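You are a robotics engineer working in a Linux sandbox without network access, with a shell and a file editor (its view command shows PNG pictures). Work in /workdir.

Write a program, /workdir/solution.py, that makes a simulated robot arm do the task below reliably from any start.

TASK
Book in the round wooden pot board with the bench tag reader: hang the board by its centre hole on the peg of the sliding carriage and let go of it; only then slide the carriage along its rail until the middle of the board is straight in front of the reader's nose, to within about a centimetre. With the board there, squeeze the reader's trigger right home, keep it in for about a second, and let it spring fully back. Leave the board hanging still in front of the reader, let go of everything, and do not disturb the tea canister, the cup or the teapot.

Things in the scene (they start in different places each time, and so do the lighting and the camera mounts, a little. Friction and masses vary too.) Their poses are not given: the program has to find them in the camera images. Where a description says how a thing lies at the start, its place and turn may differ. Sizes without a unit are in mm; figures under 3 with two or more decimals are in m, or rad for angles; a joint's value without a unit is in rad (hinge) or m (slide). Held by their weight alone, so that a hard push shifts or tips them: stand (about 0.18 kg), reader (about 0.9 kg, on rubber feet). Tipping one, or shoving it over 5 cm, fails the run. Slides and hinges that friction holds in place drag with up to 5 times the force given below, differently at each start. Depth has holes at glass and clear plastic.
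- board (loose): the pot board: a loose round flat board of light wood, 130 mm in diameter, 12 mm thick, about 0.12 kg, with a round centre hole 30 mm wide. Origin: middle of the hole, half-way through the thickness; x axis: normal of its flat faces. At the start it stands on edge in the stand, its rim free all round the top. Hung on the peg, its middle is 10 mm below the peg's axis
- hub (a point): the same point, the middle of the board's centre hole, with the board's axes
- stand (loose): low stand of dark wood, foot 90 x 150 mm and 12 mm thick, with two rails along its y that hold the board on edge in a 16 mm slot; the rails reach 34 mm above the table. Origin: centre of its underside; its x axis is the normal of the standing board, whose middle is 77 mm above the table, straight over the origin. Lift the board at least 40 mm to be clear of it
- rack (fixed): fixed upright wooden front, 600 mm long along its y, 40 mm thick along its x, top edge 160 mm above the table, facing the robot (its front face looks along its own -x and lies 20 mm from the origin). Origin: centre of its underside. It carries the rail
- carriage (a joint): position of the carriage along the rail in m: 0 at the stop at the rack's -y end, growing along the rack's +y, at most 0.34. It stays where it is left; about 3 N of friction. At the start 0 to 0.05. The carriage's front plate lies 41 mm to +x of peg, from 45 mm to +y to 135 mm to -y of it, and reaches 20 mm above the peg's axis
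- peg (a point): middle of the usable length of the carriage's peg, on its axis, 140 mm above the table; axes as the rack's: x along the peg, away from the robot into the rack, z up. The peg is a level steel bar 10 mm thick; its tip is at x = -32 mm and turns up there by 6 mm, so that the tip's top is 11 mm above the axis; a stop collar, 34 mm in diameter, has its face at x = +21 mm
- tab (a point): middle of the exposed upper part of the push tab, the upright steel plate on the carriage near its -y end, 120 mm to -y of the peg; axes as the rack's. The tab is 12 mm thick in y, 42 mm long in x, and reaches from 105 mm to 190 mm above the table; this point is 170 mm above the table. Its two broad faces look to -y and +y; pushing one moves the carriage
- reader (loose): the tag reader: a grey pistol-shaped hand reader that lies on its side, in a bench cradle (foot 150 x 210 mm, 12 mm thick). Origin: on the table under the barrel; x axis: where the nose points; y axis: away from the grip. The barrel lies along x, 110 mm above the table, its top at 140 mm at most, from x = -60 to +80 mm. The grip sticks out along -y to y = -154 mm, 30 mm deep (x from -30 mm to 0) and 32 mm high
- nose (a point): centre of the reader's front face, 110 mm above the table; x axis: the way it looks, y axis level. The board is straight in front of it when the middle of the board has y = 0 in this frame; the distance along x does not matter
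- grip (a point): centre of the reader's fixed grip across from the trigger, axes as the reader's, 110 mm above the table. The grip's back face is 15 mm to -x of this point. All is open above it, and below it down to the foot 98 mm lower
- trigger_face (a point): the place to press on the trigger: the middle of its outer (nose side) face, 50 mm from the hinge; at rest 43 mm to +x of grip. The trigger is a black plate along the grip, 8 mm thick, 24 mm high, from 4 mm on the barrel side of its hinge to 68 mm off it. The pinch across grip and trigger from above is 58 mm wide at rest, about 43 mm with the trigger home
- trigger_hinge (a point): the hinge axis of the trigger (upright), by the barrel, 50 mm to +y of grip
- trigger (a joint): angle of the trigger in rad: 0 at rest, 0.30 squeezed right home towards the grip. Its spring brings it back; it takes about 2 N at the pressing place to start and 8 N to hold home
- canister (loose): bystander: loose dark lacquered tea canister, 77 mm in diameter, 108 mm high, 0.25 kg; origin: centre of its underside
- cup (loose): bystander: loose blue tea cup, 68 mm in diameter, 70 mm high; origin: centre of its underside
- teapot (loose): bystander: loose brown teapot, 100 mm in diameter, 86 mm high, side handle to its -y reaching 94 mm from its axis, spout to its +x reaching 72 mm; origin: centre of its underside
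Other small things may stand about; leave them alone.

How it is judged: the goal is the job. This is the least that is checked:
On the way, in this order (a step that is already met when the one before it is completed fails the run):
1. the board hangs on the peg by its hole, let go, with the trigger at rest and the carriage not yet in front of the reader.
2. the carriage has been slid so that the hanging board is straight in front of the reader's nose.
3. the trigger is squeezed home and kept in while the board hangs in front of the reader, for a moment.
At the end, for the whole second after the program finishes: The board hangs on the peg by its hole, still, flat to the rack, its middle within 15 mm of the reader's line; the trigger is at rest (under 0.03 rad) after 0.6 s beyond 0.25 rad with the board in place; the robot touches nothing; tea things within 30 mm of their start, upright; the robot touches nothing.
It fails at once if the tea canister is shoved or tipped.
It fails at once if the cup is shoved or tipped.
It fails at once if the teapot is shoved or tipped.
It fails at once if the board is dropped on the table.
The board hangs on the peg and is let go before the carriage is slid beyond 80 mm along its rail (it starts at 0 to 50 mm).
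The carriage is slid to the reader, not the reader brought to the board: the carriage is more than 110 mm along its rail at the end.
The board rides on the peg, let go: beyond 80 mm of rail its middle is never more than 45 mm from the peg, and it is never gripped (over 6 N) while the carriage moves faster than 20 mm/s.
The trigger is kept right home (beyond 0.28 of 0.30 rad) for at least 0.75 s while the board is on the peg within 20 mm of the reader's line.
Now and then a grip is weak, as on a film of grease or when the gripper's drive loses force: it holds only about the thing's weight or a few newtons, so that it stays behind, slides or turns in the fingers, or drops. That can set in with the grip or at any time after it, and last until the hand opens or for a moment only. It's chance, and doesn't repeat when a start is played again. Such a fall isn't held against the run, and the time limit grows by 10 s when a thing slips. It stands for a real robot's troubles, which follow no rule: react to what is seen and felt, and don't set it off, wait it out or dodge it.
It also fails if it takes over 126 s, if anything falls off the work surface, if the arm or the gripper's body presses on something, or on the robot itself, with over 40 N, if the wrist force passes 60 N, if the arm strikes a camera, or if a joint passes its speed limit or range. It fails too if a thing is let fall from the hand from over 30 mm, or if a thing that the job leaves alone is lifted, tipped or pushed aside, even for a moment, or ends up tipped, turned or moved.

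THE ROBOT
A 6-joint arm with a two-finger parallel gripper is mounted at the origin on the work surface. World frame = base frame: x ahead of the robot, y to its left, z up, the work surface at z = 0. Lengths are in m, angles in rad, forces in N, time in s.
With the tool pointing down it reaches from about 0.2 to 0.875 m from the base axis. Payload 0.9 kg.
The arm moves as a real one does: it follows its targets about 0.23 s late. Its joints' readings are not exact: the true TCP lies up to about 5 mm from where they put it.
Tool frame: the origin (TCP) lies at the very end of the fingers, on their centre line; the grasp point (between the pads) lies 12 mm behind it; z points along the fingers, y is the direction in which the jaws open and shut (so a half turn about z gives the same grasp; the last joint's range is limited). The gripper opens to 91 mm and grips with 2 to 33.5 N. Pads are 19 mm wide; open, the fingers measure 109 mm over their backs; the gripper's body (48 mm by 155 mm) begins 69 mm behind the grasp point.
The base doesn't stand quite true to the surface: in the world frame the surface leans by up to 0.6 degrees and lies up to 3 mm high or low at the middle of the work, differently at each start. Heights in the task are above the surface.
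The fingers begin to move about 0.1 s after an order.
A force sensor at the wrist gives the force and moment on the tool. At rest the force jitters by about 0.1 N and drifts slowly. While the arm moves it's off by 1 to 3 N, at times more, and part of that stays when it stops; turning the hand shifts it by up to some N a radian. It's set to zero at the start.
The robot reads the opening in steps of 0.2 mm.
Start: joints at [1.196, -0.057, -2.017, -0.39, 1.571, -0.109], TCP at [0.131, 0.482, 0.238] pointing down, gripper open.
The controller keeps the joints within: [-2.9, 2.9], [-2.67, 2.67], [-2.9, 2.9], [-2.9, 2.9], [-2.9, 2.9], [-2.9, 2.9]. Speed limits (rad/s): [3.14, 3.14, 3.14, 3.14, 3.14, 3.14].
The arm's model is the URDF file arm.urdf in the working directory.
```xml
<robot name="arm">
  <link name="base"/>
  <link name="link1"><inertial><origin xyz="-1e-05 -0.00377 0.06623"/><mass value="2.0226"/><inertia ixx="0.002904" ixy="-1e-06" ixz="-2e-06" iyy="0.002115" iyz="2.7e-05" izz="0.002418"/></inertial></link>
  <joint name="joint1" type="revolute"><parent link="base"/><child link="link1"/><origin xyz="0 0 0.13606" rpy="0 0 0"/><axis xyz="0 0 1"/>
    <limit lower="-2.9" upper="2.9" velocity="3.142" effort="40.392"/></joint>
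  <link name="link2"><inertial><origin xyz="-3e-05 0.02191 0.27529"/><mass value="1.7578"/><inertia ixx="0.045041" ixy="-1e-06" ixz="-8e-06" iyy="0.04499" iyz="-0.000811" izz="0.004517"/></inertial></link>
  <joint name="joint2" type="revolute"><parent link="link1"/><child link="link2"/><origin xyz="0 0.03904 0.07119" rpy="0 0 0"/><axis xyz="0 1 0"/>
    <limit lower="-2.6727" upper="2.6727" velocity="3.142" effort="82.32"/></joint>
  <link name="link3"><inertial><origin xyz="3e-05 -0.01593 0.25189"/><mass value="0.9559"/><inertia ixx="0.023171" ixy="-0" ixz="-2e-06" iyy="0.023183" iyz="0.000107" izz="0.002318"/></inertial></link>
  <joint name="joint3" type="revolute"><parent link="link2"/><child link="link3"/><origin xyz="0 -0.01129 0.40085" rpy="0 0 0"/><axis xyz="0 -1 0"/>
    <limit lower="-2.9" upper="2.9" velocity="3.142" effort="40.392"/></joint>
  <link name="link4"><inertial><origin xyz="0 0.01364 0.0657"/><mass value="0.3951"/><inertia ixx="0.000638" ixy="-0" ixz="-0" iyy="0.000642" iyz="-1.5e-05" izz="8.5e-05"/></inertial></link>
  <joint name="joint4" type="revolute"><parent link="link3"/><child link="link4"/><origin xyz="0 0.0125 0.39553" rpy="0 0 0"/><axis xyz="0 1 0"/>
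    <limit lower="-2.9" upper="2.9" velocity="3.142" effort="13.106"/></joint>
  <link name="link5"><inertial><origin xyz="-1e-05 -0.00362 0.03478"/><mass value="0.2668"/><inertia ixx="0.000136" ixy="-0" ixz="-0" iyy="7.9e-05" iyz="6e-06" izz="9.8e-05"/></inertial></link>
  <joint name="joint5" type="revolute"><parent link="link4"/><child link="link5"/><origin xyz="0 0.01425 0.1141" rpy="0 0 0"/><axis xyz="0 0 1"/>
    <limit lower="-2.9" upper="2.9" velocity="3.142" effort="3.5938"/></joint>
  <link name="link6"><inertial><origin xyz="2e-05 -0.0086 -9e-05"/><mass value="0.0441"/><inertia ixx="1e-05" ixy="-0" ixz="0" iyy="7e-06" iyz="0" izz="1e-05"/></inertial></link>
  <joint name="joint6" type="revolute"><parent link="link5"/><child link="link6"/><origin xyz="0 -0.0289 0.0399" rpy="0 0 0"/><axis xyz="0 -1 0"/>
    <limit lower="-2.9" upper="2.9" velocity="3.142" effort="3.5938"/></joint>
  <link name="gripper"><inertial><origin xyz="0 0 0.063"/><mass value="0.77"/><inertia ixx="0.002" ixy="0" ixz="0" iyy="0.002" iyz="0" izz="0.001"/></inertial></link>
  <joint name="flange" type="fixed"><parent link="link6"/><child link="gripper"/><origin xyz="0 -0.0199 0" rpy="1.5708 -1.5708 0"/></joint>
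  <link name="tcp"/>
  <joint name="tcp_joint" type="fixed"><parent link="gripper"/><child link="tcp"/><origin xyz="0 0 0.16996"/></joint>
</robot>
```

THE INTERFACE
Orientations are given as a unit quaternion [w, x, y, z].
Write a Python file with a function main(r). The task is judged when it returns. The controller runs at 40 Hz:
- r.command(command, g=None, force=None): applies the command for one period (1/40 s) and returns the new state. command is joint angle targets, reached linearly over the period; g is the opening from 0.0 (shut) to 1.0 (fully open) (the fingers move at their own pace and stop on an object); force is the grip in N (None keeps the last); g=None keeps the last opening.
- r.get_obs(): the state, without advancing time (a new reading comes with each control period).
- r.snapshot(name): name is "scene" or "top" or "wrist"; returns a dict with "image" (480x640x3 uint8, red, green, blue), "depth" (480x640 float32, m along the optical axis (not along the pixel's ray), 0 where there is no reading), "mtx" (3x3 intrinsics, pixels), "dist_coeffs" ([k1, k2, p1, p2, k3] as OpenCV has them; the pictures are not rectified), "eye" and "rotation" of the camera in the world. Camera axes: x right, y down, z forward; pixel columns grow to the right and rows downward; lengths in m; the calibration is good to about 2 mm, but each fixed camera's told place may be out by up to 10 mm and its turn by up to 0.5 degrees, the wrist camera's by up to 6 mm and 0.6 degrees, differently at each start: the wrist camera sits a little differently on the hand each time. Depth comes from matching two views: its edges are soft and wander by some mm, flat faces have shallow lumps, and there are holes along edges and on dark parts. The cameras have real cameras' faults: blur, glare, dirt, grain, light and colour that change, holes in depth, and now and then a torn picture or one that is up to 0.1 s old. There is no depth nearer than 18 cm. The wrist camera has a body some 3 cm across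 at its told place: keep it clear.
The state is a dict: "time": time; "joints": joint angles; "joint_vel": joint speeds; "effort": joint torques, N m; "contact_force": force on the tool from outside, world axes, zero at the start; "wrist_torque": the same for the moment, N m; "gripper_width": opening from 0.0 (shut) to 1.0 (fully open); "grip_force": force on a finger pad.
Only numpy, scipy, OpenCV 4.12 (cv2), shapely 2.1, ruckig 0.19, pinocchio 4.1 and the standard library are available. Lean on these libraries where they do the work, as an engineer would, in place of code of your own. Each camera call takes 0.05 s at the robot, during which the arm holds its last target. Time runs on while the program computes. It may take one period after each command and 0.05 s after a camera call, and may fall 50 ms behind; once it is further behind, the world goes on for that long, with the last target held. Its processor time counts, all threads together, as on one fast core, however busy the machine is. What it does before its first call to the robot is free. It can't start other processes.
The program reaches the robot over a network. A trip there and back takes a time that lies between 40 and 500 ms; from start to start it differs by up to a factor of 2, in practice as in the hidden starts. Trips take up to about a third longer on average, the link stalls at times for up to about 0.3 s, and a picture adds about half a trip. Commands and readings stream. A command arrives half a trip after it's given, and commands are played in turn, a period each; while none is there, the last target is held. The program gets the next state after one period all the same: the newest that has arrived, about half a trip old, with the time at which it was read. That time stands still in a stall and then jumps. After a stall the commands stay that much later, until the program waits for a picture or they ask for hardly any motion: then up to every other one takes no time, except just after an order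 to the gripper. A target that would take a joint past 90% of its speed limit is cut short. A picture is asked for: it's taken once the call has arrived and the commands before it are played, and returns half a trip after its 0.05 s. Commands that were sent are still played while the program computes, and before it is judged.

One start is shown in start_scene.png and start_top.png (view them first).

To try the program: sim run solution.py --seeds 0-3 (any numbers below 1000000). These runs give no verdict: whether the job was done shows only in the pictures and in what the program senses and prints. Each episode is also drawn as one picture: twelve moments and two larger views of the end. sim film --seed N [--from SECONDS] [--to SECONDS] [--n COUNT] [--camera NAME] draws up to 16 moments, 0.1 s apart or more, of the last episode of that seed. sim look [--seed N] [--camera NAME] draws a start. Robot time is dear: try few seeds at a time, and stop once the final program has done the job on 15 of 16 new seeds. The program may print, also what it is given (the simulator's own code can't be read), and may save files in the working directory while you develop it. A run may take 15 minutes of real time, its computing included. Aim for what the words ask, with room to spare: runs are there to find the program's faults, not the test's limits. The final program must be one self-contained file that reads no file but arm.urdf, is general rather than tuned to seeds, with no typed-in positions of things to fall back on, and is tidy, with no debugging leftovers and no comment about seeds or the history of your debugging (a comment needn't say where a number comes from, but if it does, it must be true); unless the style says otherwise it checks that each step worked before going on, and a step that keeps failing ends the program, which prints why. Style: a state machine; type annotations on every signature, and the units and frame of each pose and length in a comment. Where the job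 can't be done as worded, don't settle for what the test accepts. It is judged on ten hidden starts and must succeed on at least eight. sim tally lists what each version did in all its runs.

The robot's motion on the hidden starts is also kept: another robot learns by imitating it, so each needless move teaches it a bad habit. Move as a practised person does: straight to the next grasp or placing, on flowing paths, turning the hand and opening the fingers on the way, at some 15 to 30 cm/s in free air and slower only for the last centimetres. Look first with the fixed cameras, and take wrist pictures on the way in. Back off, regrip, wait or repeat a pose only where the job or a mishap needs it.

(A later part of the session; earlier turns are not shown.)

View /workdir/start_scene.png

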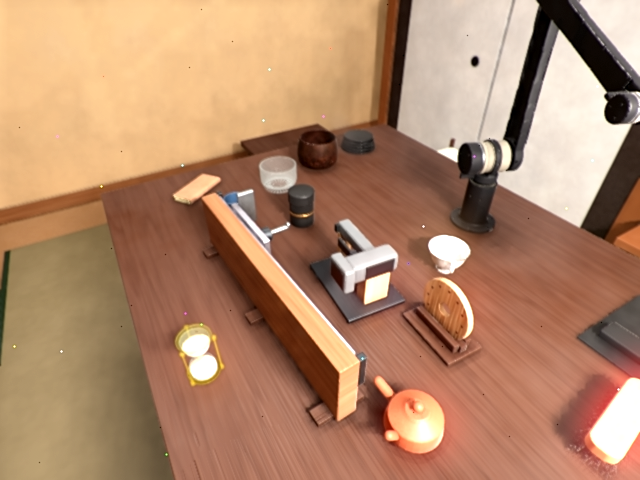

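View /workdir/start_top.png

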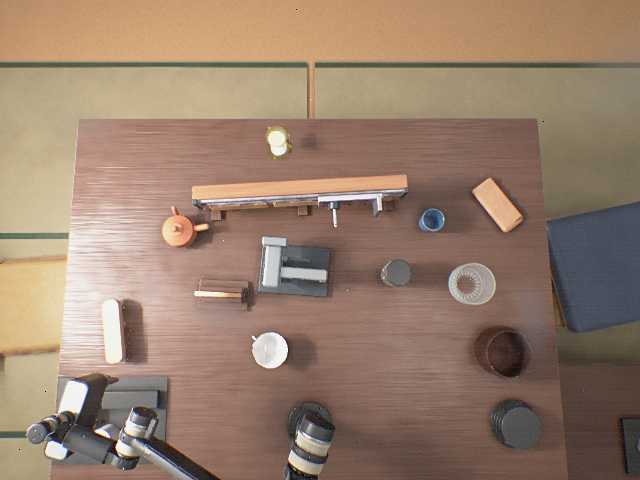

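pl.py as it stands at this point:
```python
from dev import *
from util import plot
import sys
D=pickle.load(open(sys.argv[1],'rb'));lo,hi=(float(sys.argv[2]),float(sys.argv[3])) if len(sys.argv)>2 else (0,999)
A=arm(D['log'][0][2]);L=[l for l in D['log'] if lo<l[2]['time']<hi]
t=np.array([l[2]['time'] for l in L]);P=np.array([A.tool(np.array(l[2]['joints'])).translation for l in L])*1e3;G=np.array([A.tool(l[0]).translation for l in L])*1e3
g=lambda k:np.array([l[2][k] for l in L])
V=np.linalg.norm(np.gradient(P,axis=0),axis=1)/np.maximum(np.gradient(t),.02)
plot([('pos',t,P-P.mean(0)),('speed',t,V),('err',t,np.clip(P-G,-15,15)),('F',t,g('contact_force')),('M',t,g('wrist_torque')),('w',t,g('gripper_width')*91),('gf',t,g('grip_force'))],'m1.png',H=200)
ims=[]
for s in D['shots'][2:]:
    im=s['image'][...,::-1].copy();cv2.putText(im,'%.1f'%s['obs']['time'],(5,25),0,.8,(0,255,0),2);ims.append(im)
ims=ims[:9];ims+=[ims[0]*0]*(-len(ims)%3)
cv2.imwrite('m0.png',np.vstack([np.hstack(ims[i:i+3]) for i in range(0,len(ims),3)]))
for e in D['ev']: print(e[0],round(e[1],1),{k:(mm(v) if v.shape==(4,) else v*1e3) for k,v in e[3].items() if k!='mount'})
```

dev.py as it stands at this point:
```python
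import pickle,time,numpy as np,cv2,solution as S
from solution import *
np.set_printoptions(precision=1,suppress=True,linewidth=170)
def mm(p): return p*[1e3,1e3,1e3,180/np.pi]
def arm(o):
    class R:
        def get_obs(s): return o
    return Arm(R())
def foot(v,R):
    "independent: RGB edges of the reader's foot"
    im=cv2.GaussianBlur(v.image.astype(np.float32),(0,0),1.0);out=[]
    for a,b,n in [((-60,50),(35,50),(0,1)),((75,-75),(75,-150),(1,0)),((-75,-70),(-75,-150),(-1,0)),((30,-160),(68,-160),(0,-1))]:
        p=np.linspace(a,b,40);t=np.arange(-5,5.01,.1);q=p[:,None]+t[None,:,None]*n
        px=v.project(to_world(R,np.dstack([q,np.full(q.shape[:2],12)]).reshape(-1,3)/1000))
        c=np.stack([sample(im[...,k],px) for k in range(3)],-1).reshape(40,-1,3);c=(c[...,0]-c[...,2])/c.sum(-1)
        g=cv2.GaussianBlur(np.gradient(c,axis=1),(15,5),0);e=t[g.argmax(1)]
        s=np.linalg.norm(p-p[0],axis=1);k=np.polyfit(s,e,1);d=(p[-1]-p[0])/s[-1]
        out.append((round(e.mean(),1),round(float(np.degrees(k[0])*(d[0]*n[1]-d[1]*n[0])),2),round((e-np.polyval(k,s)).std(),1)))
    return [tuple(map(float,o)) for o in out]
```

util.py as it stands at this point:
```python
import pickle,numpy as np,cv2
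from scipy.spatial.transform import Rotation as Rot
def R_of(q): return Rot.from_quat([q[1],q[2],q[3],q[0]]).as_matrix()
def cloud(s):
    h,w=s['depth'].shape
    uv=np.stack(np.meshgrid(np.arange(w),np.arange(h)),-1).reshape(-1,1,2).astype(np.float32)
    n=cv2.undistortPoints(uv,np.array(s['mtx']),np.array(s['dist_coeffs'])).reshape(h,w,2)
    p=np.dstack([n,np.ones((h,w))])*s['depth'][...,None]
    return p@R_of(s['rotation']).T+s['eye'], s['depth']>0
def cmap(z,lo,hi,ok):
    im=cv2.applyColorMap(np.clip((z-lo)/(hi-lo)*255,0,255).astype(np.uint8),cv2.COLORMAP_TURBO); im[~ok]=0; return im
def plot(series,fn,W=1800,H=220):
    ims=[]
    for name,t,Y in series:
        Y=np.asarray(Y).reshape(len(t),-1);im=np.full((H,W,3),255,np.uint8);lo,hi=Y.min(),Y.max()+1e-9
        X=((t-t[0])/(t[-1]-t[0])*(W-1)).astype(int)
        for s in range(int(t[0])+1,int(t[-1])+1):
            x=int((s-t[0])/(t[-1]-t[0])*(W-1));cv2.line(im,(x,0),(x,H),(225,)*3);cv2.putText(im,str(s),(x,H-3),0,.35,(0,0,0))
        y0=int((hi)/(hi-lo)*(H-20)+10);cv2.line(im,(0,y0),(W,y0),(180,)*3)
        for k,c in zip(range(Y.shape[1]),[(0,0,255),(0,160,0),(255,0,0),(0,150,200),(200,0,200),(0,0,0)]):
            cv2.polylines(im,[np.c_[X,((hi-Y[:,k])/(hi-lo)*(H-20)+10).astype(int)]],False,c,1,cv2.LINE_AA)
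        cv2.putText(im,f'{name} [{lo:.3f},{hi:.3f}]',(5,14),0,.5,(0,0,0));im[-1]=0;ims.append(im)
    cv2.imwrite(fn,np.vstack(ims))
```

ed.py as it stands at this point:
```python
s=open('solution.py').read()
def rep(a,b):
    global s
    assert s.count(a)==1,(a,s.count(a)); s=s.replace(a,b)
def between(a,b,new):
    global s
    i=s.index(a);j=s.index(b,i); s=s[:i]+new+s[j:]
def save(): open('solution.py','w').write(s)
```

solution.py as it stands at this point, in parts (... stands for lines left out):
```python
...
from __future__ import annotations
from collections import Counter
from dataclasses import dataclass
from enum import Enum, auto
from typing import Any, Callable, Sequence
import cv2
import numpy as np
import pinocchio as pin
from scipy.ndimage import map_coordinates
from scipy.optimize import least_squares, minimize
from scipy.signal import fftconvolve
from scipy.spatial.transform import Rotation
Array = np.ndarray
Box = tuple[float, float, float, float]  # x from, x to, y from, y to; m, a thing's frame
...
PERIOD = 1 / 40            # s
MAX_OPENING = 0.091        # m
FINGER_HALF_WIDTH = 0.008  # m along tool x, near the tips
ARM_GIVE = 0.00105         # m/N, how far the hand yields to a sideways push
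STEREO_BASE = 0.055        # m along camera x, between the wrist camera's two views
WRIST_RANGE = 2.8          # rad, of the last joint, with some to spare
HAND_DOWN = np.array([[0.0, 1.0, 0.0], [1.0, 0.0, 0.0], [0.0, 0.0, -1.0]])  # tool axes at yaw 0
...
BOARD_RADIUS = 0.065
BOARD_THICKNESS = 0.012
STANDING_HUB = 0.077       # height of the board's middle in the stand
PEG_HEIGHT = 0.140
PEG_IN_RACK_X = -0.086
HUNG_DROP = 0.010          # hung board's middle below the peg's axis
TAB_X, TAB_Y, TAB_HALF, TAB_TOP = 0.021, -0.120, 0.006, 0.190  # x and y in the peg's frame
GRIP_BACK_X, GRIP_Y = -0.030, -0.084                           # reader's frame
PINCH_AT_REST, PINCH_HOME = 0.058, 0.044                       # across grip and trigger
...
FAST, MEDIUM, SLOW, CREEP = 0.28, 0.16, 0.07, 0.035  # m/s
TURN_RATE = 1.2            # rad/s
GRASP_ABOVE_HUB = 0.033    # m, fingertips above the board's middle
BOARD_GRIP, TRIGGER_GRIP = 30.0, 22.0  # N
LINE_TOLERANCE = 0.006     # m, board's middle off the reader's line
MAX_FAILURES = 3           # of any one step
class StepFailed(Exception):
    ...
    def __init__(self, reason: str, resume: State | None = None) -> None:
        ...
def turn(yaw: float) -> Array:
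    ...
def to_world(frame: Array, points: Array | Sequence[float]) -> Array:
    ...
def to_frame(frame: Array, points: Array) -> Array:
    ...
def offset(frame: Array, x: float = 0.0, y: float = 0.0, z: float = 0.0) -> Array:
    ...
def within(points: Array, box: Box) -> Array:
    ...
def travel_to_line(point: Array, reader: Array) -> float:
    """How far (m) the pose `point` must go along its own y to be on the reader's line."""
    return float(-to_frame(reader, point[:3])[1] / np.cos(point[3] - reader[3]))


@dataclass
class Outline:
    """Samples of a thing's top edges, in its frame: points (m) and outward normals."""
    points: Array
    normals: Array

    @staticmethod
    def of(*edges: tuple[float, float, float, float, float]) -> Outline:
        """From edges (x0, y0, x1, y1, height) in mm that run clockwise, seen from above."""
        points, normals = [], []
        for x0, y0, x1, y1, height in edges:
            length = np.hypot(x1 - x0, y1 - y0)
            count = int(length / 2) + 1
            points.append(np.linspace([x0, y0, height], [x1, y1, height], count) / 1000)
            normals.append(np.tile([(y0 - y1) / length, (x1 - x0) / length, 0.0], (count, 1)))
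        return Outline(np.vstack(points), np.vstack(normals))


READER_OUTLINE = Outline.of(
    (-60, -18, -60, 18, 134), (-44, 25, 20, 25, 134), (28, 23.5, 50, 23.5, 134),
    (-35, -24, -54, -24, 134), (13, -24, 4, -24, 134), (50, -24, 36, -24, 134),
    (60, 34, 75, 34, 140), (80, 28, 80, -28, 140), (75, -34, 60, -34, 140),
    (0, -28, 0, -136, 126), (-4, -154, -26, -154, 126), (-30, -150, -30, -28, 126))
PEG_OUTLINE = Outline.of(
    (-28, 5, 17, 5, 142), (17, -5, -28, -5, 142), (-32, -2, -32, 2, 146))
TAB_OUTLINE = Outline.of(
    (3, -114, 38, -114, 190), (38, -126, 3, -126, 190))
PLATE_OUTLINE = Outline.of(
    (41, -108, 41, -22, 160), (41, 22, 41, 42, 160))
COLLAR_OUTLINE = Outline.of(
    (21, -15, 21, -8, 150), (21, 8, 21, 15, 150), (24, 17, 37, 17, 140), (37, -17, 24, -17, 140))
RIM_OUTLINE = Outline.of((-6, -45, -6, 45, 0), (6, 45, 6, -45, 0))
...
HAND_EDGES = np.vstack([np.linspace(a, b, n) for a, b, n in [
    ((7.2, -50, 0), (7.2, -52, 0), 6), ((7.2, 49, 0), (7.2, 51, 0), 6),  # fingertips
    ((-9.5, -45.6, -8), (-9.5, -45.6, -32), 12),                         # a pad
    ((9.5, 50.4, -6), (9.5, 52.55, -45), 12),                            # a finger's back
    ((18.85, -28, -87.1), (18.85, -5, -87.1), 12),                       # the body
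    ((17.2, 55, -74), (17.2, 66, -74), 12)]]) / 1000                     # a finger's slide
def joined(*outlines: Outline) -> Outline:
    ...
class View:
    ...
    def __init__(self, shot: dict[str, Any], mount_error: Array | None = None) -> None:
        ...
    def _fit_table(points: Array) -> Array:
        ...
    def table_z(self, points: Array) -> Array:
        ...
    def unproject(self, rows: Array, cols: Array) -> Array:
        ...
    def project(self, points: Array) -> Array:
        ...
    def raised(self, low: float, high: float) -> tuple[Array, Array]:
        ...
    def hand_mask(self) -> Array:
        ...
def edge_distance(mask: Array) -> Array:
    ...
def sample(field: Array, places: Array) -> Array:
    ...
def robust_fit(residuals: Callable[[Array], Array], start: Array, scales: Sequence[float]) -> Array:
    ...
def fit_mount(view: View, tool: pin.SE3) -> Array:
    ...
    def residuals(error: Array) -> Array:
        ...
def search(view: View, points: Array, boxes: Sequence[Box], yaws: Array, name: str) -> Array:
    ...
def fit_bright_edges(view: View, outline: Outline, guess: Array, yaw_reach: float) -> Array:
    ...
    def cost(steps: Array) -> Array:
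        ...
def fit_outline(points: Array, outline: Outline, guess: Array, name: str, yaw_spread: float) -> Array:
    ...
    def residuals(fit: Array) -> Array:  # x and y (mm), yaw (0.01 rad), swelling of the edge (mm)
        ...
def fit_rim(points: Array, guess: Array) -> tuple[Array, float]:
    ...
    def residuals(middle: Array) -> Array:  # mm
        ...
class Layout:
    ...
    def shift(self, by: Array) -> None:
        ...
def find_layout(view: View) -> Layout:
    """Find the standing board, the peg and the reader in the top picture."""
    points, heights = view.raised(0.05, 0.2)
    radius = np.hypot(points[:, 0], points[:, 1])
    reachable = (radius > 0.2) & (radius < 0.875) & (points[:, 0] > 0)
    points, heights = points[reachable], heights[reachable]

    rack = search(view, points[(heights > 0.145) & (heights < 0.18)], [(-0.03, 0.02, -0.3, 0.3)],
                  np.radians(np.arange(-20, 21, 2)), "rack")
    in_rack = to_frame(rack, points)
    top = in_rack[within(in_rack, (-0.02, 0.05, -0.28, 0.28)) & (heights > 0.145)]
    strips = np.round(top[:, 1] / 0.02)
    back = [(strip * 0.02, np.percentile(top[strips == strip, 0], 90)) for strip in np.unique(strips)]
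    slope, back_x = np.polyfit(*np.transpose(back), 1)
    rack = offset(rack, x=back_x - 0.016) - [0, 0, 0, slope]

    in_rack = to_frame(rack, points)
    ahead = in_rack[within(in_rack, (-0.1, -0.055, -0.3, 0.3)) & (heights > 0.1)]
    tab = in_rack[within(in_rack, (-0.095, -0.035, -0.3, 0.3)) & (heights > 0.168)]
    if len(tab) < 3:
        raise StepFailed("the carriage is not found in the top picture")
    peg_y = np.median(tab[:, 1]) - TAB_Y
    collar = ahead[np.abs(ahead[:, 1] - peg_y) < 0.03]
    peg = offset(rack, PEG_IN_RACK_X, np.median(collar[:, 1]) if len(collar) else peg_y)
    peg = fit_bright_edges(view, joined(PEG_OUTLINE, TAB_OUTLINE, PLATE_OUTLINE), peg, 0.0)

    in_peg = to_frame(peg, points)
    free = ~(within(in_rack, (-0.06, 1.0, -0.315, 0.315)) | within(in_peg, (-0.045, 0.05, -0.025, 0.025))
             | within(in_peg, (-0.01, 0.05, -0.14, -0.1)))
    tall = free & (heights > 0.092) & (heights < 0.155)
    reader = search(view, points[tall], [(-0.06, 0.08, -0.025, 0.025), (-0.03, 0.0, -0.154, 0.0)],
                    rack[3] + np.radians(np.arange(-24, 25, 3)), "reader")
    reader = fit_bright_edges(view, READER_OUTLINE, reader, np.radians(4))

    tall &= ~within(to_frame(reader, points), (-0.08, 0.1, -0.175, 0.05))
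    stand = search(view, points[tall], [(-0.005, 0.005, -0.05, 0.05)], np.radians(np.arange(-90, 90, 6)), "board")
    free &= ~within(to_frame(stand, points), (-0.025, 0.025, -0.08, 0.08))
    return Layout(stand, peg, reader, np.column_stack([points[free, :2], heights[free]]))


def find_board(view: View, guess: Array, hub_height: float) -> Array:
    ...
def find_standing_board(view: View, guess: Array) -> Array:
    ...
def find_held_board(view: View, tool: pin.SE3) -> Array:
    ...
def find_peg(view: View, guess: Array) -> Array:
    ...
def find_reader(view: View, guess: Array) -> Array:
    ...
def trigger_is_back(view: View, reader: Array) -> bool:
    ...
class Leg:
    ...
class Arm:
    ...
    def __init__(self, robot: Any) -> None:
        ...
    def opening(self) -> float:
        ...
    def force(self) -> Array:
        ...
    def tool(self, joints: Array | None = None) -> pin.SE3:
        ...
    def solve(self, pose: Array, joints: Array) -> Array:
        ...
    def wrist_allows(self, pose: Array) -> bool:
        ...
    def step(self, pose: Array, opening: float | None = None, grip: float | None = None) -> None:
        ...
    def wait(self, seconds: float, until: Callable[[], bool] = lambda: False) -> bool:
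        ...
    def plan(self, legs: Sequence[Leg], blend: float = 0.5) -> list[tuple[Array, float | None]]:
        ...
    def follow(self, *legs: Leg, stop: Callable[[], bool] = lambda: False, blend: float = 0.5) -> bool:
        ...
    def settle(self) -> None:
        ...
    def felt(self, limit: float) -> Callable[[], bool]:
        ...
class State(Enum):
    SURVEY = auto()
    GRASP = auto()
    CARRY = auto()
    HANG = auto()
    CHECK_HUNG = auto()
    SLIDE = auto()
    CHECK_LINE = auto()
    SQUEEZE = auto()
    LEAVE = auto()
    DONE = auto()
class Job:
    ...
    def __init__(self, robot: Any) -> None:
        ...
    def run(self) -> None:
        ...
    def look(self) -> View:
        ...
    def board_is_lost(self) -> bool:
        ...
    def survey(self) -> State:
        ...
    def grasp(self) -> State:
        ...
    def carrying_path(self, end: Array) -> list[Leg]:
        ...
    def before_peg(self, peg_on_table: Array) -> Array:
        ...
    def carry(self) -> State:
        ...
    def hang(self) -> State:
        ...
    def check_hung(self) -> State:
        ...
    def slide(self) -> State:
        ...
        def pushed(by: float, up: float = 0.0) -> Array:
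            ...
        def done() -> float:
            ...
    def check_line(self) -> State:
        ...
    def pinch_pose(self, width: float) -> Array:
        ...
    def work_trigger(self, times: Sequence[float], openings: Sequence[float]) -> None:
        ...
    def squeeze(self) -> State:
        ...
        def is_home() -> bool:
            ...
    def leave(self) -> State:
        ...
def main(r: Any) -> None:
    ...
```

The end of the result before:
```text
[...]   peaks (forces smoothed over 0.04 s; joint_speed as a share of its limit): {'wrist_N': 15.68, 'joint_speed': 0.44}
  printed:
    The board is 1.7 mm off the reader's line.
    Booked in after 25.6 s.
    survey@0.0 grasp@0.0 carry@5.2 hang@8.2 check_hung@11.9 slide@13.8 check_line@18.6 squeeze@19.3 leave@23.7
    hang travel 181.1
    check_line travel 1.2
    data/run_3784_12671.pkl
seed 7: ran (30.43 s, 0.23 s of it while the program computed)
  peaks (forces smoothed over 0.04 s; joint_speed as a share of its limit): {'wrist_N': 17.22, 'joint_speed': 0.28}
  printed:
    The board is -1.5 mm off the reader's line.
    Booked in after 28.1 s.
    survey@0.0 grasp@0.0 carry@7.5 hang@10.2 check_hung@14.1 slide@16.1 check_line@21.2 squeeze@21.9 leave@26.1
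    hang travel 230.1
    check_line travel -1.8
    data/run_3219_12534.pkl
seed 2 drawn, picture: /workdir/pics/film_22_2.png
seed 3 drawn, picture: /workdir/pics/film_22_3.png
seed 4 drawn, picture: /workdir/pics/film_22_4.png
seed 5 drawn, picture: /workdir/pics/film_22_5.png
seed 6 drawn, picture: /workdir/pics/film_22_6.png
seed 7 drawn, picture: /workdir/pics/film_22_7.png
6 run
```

```bash
cd /workdir; python3 pl.py data/run_3413_12737.pkl 5 18 >/dev/null; sim film --seed 4 --from 6.8 --to 9.5 --n 12; cat > t10.py <<'E'
from dev import *
import sys,glob
for f in sorted(glob.glob('data/run_*.pkl')):
  D=pickle.load(open(f,'rb'));A=arm(D['log'][0][2]);ev=D['ev'];M=ev[0][3]['mount']
  sq=[e for e in ev if e[0]=='squeeze']
  if not sq: continue
  R=sq[0][3]['reader'];print(f)
  for s in D['shots'][-4:-2]:
    v=View(s,M);r=find_reader(v,R);F=foot(v,r);print('  ',mm(r),F,'wmean %.2f'%np.average([x[1] for x in F[:3]],weights=[2,1,.5]))
  out=[]
  for e,n in zip(ev,ev[1:]+[(0,0,len(D['log']))]):
    L=D['log'][e[2]:n[2]]
    if L: F=np.array([l[2]['contact_force'] for l in L]);out.append(f"{e[0]} {np.abs(F).max(0)}")
    if e[0]=='squeeze':
        L=D['log'][e[2]:];t=[l[2]['time'] for l in L if l[2]['gripper_width']*91<44.7];out.append('home %.2f w %.1f'%(t[-1]-t[0],min(l[2]['gripper_width']*91 for l in L)))
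    if e[0]=='hang':
        s=[s for s in D['shots'] if s['k']>e[2]][0];out.append(str(find_held_board(View(s,M),A.tool(np.array(s['obs']['joints'])))*1e3))
  print('  ',' '.join(out))
E
python3 t10.py
```

View /workdir/m1.png

```text
picture: /workdir/pics/part_0_4.png
data/run_3219_12534.pkl
   [401.9 250.2   4.4   4.4] [(1.6, 1.44, 0.1), (1.5, 0.58, 0.2), (-2.7, 0.76, 0.1), (0.1, 1.76, 0.2)] wmean 1.10
   [402.8 250.6   5.    4.5] [(0.8, 1.35, 0.1), (1.7, 0.45, 0.9), (-3.2, 0.59, 0.1), (-0.0, 0.29, 0.1)] wmean 0.98
   grasp [1.7 2.2 1. ] carry [0.9 1.7 2.7] hang [1.1 1.2 2. ] [-0.3  0.  32.1] check_hung [1.  1.3 0.9] slide [11.  14.4  8.8] check_line [0.6 2.1 0.5] squeeze [6.1 2.  5.2] home 1.32 w 43.7 leave [0.8 0.8 6.6]
data/run_3413_12737.pkl
   [437.8 208.6   8.4  -6.5] [(-0.9, 0.47, 0.3), (-1.2, 0.61, 0.2), (2.5, 0.52, 0.3), (-0.4, 0.93, 0.2)] wmean 0.52
   [439.1 206.8   8.6  -6.9] [(-0.8, 0.71, 0.3), (-1.1, 0.72, 0.4), (-1.9, 0.89, 0.1), (-1.1, 0.33, 0.1)] wmean 0.74
   grasp [1.5 2.2 1.2] carry [1.2 1.1 1.5] grasp [1.3 4.7 0.8] carry [1.5 2.  1.9] hang [0.6 0.7 1.5] [-3.   0.  40.3] check_hung [0.9 1.2 1.2] slide [ 9.4 11.9  4.7] check_line [1.1 3.9 0.7] squeeze [5.  1.2 6.6] home 1.25 w 44.2 leave [0.9 1.2 6.6]
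data/run_3425_12693.pkl
   [441.6 159.9   4.9  -2.6] [(-1.8, 0.68, 0.2), (1.2, 0.9, 0.2), (0.2, 0.31, 0.3), (0.2, 0.16, 0.3)] wmean 0.69
   [442.9 158.7   5.2  -3.4] [(-1.8, 1.36, 0.1), (1.2, 0.63, 0.4), (-0.0, 0.83, 0.3), (-0.9, 0.49, 0.0)] wmean 1.08
   grasp [1.3 1.6 1.7] carry [1.6 1.4 2.6] hang [0.6 1.2 2. ] [-1.   0.  33.9] check_hung [1.1 1.4 1.5] slide [11.  13.2  7.2] check_line [1.  1.1 0.8] squeeze [6.5 1.7 6.8] home 1.51 w 44.0 leave [1.2 0.8 6.3]
data/run_3442_12577.pkl
   [453.3  50.6   3.5  -8.9] [(-0.8, 0.86, 0.2), (1.1, 0.59, 0.4), (0.1, 0.27, 0.3), (0.1, -0.03, 0.3)] wmean 0.70
   [454.6  48.5   3.8  -9.1] [(-0.1, 1.74, 0.2), (1.8, -0.05, 1.0), (-0.7, 0.48, 0.2), (-1.3, 0.4, 0.2)] wmean 1.05
   grasp [1.1 1.4 1.1] carry [1.2 1.3 2. ] hang [0.7 0.6 1.5] [-1.8  0.  33.6] check_hung [1.3 3.8 1.3] slide [ 8.5 13.6  6.5] check_line [0.6 0.8 0.6] squeeze [6.8 1.1 6.3] home 1.29 w 44.0 leave [1.1 0.8 6.7]
data/run_3446_12769.pkl
   [471.6 167.6   2.5  -8.8] [(1.6, 1.01, 0.1), (1.0, 0.59, 0.3), (-1.6, 0.54, 0.1), (-0.8, 0.7, 0.3)] wmean 0.82
   [472.8 166.9   2.8  -9.1] [(0.9, 1.29, 0.2), (2.0, 0.24, 0.9), (-2.1, 0.37, 0.2), (-1.4, 0.81, 0.2)] wmean 0.86
   grasp [1.2 0.9 1. ] carry [1.4 1.3 2. ] hang [0.9 0.7 3.6] [-1.1  0.  32.4] check_hung [0.7 3.6 0.9] slide [4.9 7.1 3.4] check_line [0.8 1.1 1.1] squeeze [5.2 1.  6.1] home 1.27 w 43.7 leave [1.3 0.9 6.6]
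data/run_3468_12738.pkl
   [466.5  95.    2.9  -7. ] [(0.1, 1.32, 0.1), (1.4, 0.61, 0.3), (-3.3, 0.96, 0.2), (-0.4, 0.83, 0.2)] wmean 1.07
   [467.8  94.3   3.   -7.1] [(-0.2, 1.33, 0.3), (2.2, 0.18, 1.1), (-3.8, 1.08, 0.1), (-1.3, 0.22, 0.3)] wmean 0.97
   grasp [1.5 0.8 1.6] carry [1.2 1.4 2.6] hang [0.9 0.8 1.9] [-1.6  0.  32.8] check_hung [1.7 0.9 1.7] slide [ 8.3 13.8  6.5] check_line [0.9 0.9 0.8] squeeze [5.6 1.2 5.9] home 1.38 w 43.7 leave [1.3 0.7 6.5]
data/run_3546_12527.pkl
   [468.5  98.6   7.7   2.6] [(1.2, 1.06, 0.1), (1.7, 0.84, 0.3), (-1.2, 1.0, 0.1), (-0.2, 1.49, 0.4)] wmean 0.99
   [469.1  98.2   7.7   1.8] [(0.6, 1.25, 0.2), (2.9, 1.0, 1.0), (-2.0, 1.39, 0.1), (-1.0, -0.01, 0.4)] wmean 1.20
   grasp [1.7 2.4 1.2] carry [1.2 1.9 2.3] hang [1.  1.  2.2] [-0.4  0.  34.6] check_hung [1.  1.1 0.8] slide [ 9.  11.1  5.9] check_line [1.4 1.4 1. ] squeeze [8.  1.2 6.4] home 1.50 w 44.0 leave [1.4 1.4 6.3]
data/run_3784_12671.pkl
   [444.6 182.9   8.7  -4.4] [(-1.3, 0.68, 0.3), (-0.4, -0.2, 0.8), (-1.2, 1.06, 0.2), (-1.2, 2.78, 0.4)] wmean 0.48
   [445.6 183.3   8.6  -4.4] [(-2.1, 0.61, 0.2), (0.2, 0.35, 1.3), (-1.4, 1.0, 0.2), (-1.3, 1.53, 0.6)] wmean 0.59
   grasp [1.7 1.  1.2] carry [1.8 1.6 2.4] hang [1.  0.7 2.1] [-1.3  0.  34.8] check_hung [1.1 1.  0.9] slide [ 8.7 14.1  5.3] check_line [1.1 0.8 1.2] squeeze [8.4 1.3 6.8] home 1.33 w 43.5 leave [1.2 0.8 6.1]
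```

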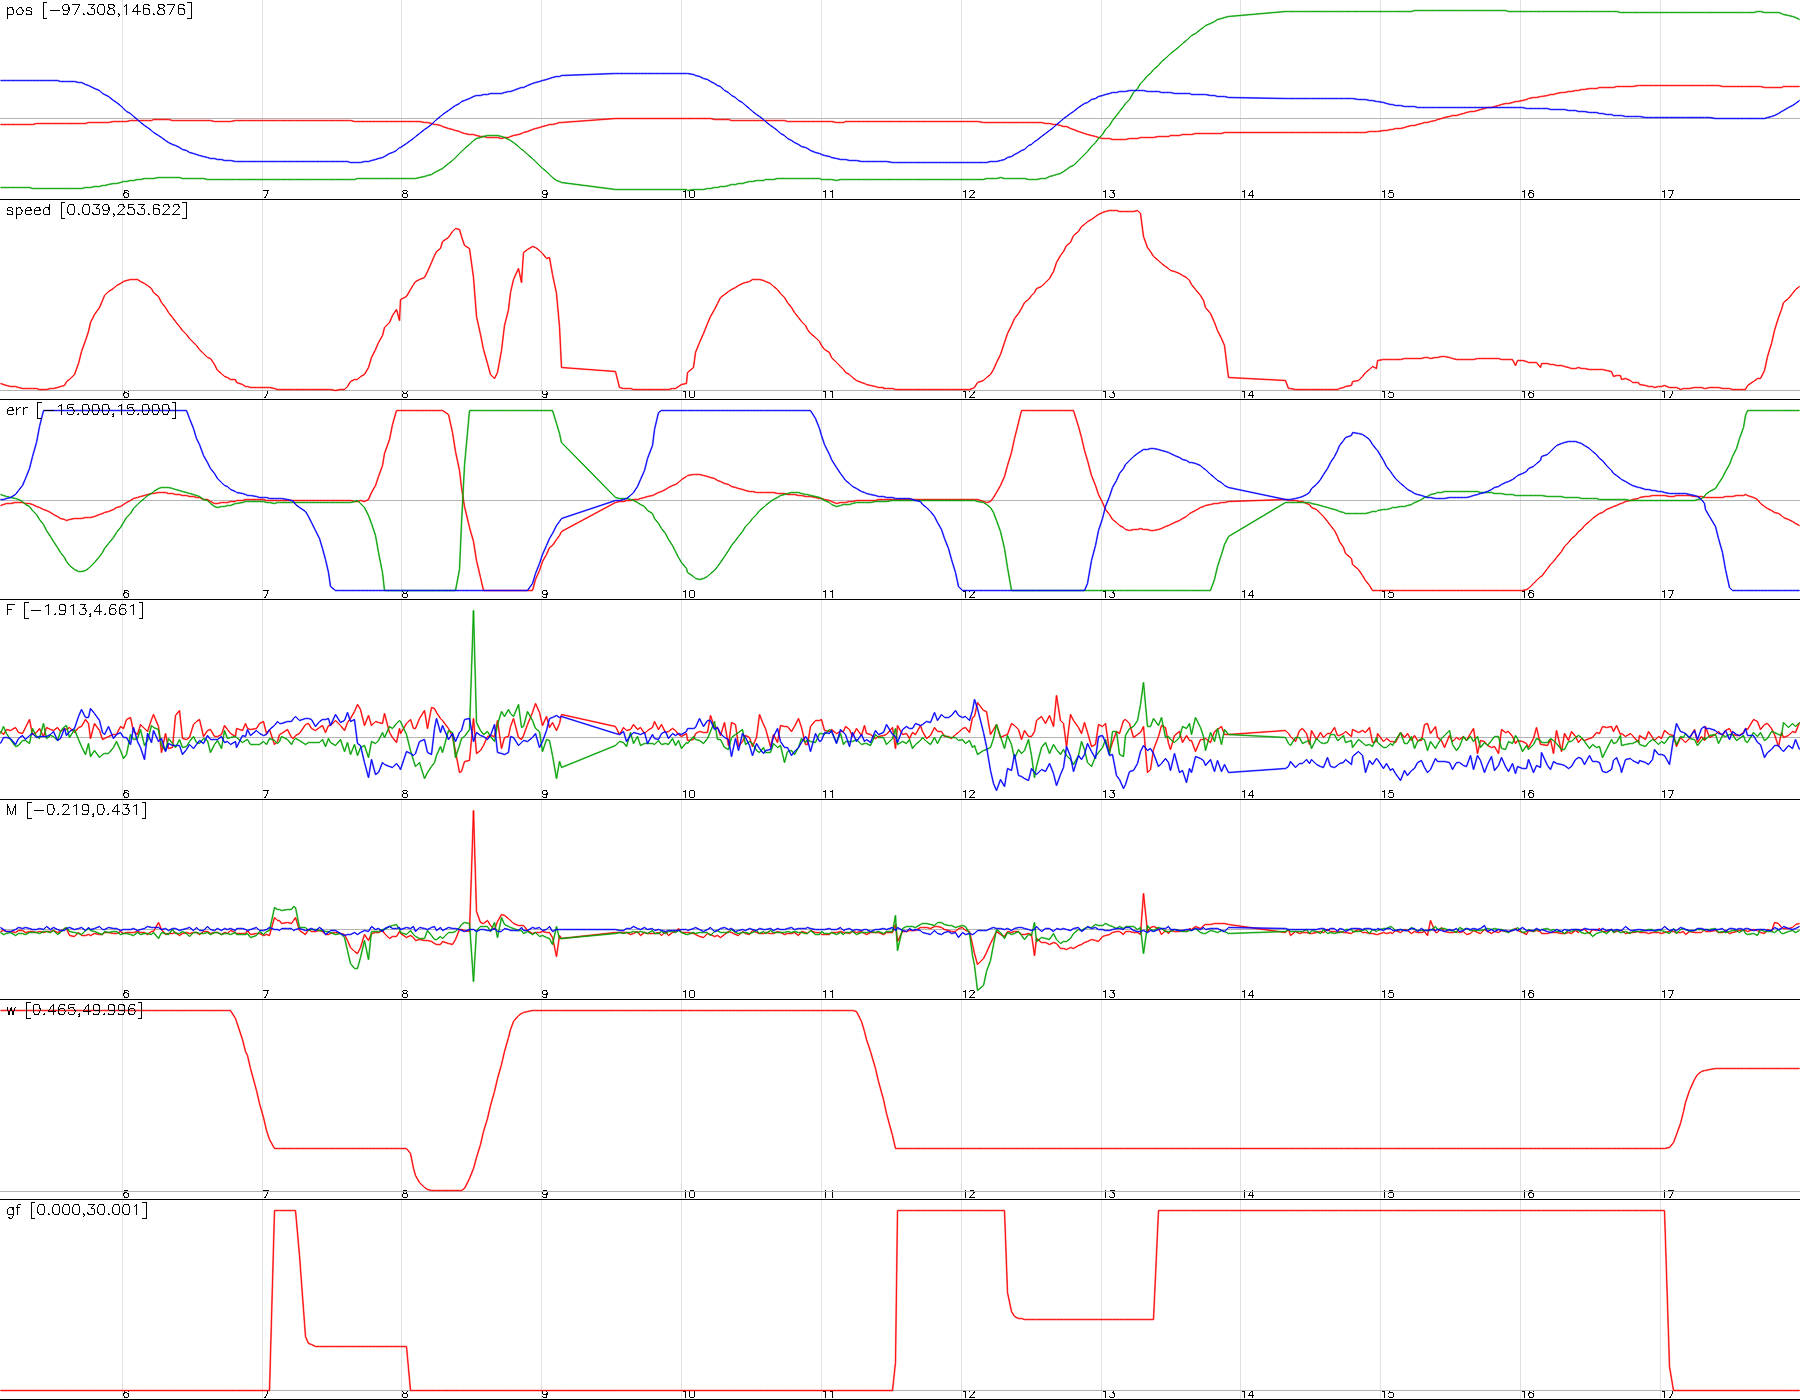

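View /workdir/pics/part_0_4.png

```bash
cd /workdir; cat > t11.py <<'E'
from dev import *
from util import cmap
import glob
acc=[[],[]];rgb=[[],[]]
for f in sorted(glob.glob('data/run_*.pkl')):
  D=pickle.load(open(f,'rb'));ev=D['ev'];M=ev[0][3]['mount'];R=[e for e in ev if e[0]=='squeeze'][0][3]['reader']
  for j,s in enumerate(D['shots'][-4:-2]):
    v=View(s,M);r=find_reader(v,R);p,h=v.raised(.116,.146);q=to_frame(r,p)[:,:2];ij=np.round(q*1000+[80,170]).astype(int);k=((ij>=0)&(ij<[180,220])).all(1)
    H=np.zeros((220,180),np.uint8);H[219-ij[k,1],ij[k,0]]=1;acc[j].append(cv2.morphologyEx(H,cv2.MORPH_CLOSE,np.ones((3,3))))
    Y,X=np.mgrid[:880,:720];P=np.c_[((X-1.5)/4-80).ravel(),(49-(Y-1.5)/4).ravel(),np.where(49-Y/4<-25,126,132).ravel()]/1000
    px=v.project(to_world(r,P));im=np.stack([sample(v.image[...,c],px) for c in (2,1,0)],-1).reshape(880,720,3);rgb[j].append(im/im.mean()*110)
rows=[]
for j in (0,1):
    a=cv2.resize(cmap(np.mean(acc[j],0),0,1,np.ones((220,180),bool)),None,fx=4,fy=4,interpolation=cv2.INTER_NEAREST);b=np.clip(np.mean(rgb[j],0),0,255).astype(np.uint8)
    for im in (a,b):
        for x,y,_ in READER_OUTLINE.points*1000: cv2.circle(im,(int((x+80)*4+2),int((49-y)*4+2)),1,(255,0,255),-1)
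    rows.append(np.hstack([a,b]))
cv2.imwrite('m.png',np.vstack(rows))
E
python3 t11.py
```

View /workdir/m.png

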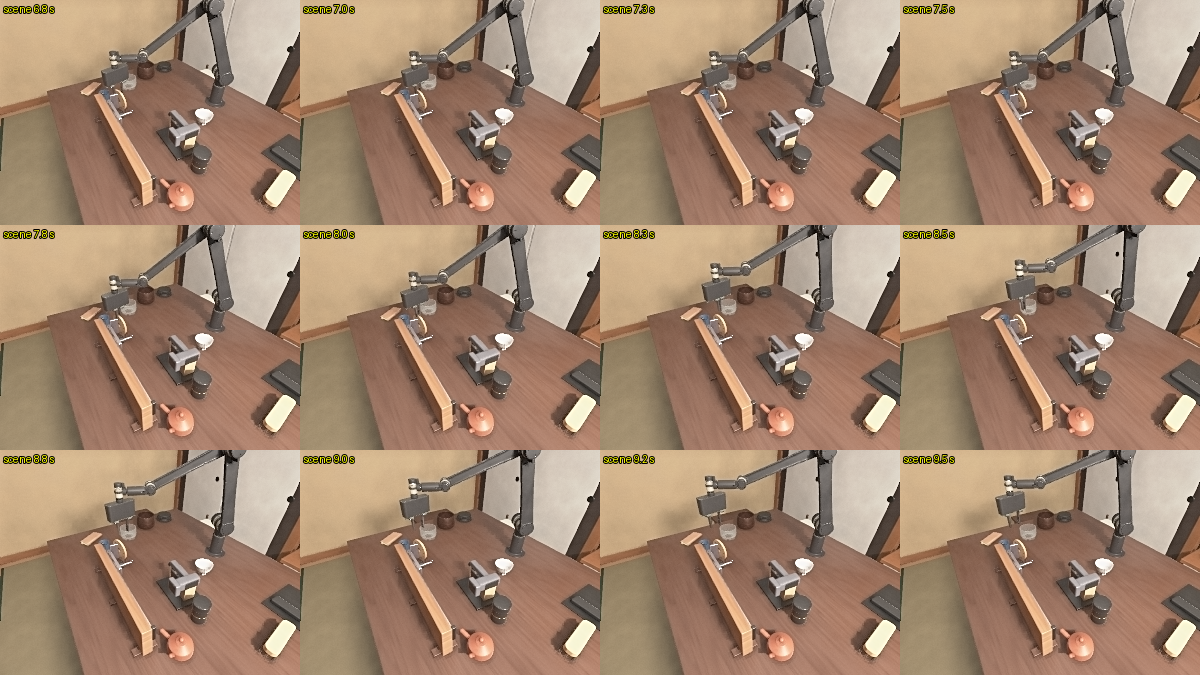

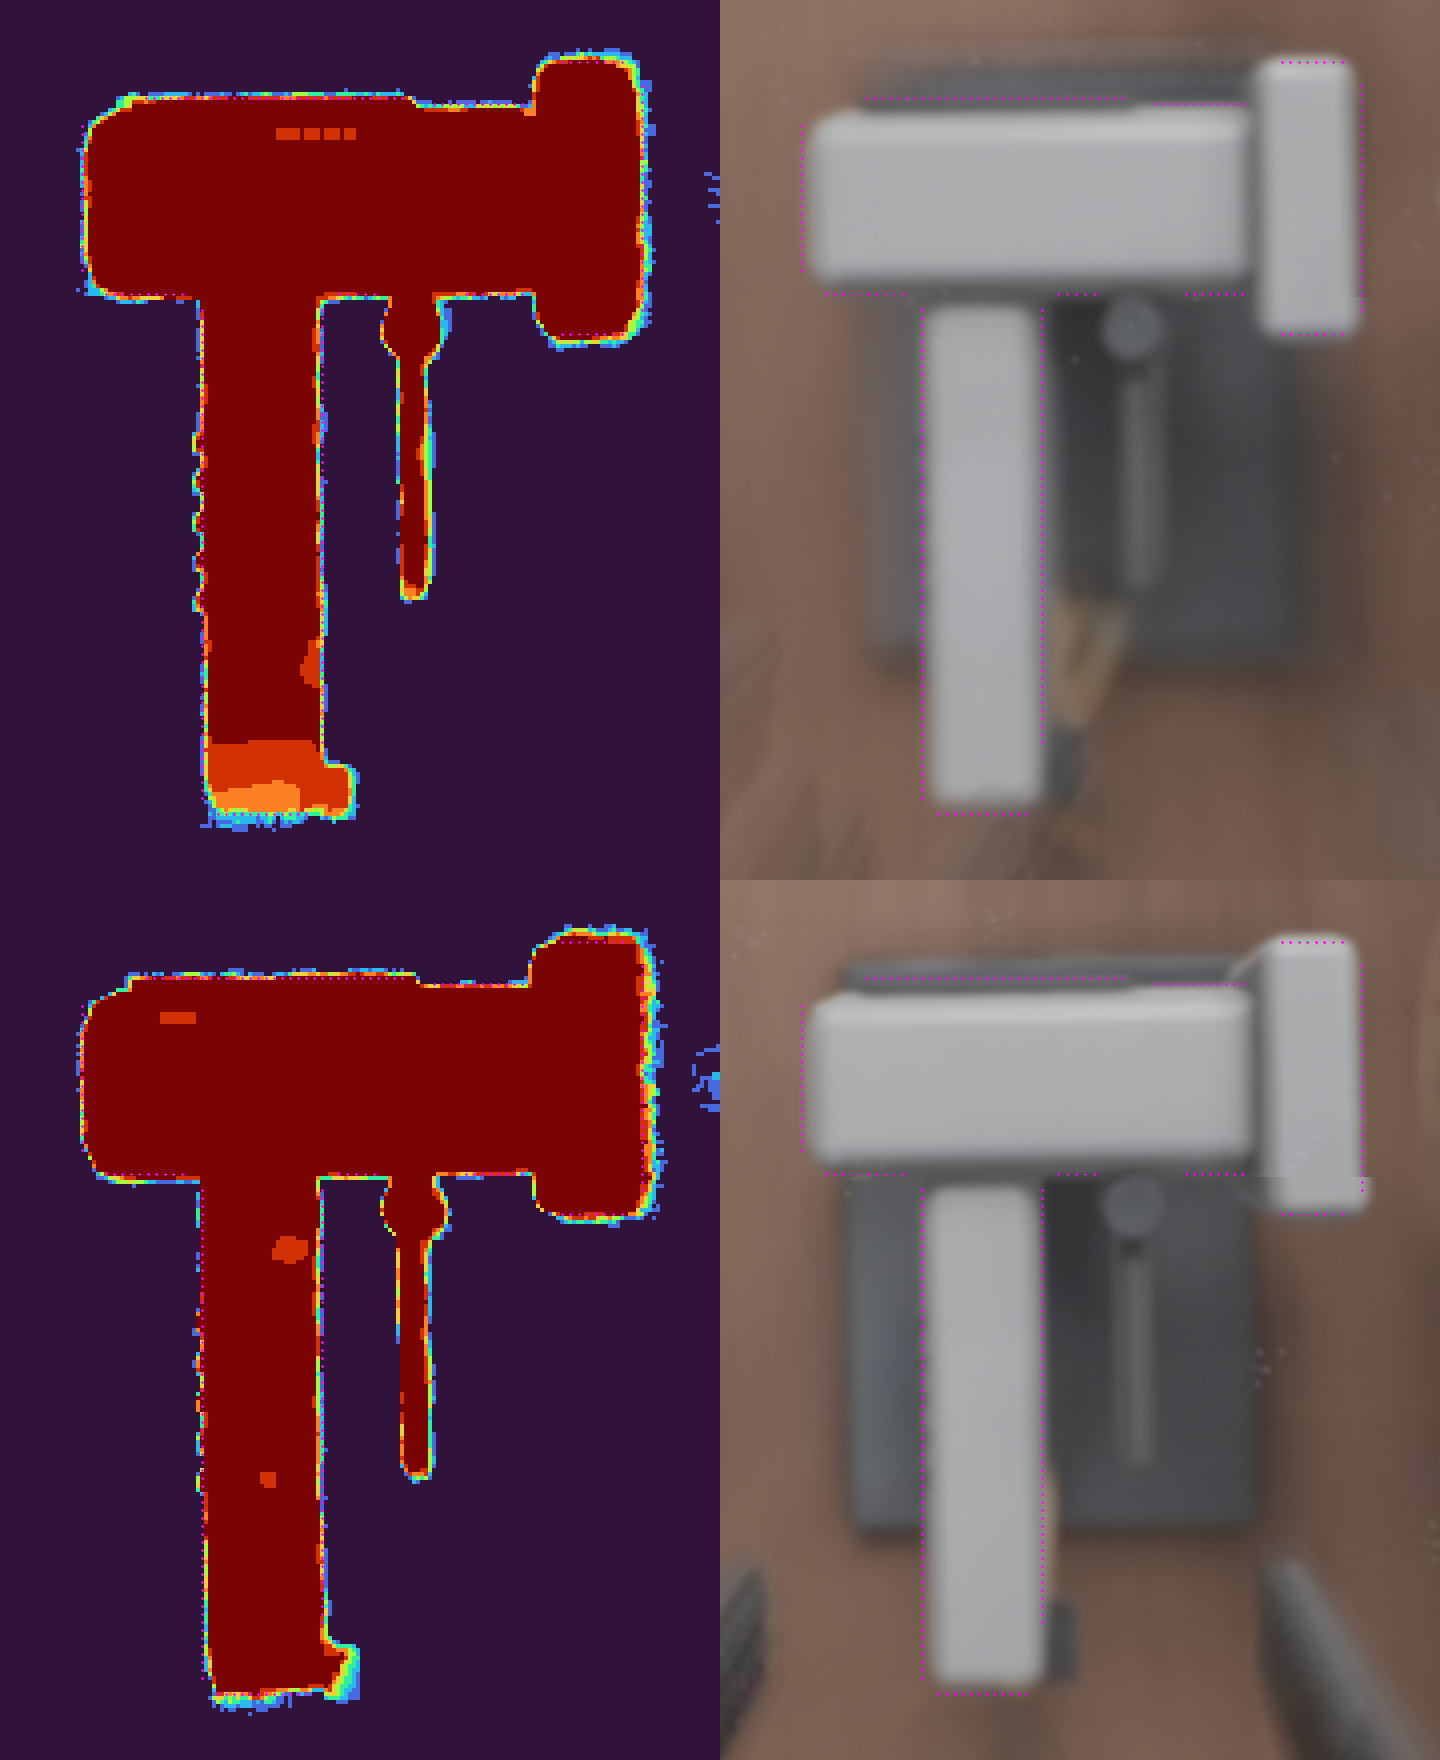

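```bash
cd /workdir; python3 - <<'E'
from ed import *
between("READER_OUTLINE = ","PEG_OUTLINE = ",'''READER_OUTLINE = Outline.of(
    (-60, -18, -60, 14, 134), (28, 24, 50, 24, 134),
    (-35, -24, -54, -24, 134), (13, -24, 4, -24, 134), (50, -24, 36, -24, 134),
    (60, 35, 75, 35, 140), (80, 28, 80, -28, 140), (75, -35, 60, -35, 140),
    (0, -28, 0, -136, 126), (-4, -154, -26, -154, 126),
    (-30, -150, -30, -108, 126), (-30, -54, -30, -28, 126))
BARREL_SIDE_OUTLINE = Outline.of((-50, 24, 26, 24, 134))  # clear in colour; in depth a dark plate covers it
''')
rep("fit_bright_edges(view, READER_OUTLINE, reader","fit_bright_edges(view, joined(READER_OUTLINE, BARREL_SIDE_OUTLINE), reader")
save()
E
cat > t12.py <<'E'
from dev import *
import glob
o=[]
for f in sorted(glob.glob('data/run_*.pkl')):
  D=pickle.load(open(f,'rb'));ev=D['ev'];M=ev[0][3]['mount'];e=[e for e in ev if e[0]=='squeeze']
  if not e: continue
  R=e[0][3]['reader'];row=[]
  L=find_layout(View(D['shots'][0]));P=[e for e in ev if e[0]=='hang'][-1][3]['peg']
  for j,s in enumerate(D['shots'][-4:-2]):
    v=View(s,M);r=find_reader(v,R);F=foot(v,r);row+=[np.average([x[1] for x in F[:3]],weights=[2,1,.5]),F[0][0],np.degrees(r[3]-L.reader[3]),(travel_to_line(P,r)-travel_to_line(L.peg,L.reader))*1e3]
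  o.append(row)
np.set_printoptions(precision=2);o=np.array(o);print('foot yaw, foot y, yaw-top, travel-top');print(o);print(o.mean(0),o.std(0))
E
python3 t12.py
```

```text
foot yaw, foot y, yaw-top, travel-top
[[ 0.9   2.2  -1.63 -1.4   0.57  1.9  -1.29 -0.54]
 [ 0.33  0.2  -0.57  0.47  0.3   0.1  -0.8  -1.73]
 [ 0.58 -0.5  -1.4   1.14  0.73 -0.8  -2.01 -1.5 ]
 [ 0.52  0.3  -0.85 -1.52  0.59  0.6  -0.84 -2.99]
 [ 0.69  2.3  -1.17 -0.2   0.53  1.7  -1.27 -0.93]
 [ 0.92  0.9  -1.26 -0.3   0.61  0.7  -1.19 -0.63]
 [ 0.85  2.   -0.94 -0.07  0.52  1.6  -1.22 -1.17]
 [ 0.33 -0.9  -2.13  0.17  0.21 -1.1  -1.92  0.64]]
[ 0.64  0.81 -1.24 -0.21  0.51  0.59 -1.32 -1.11] [0.23 1.16 0.46 0.83 0.16 1.06 0.41 0.98]
```

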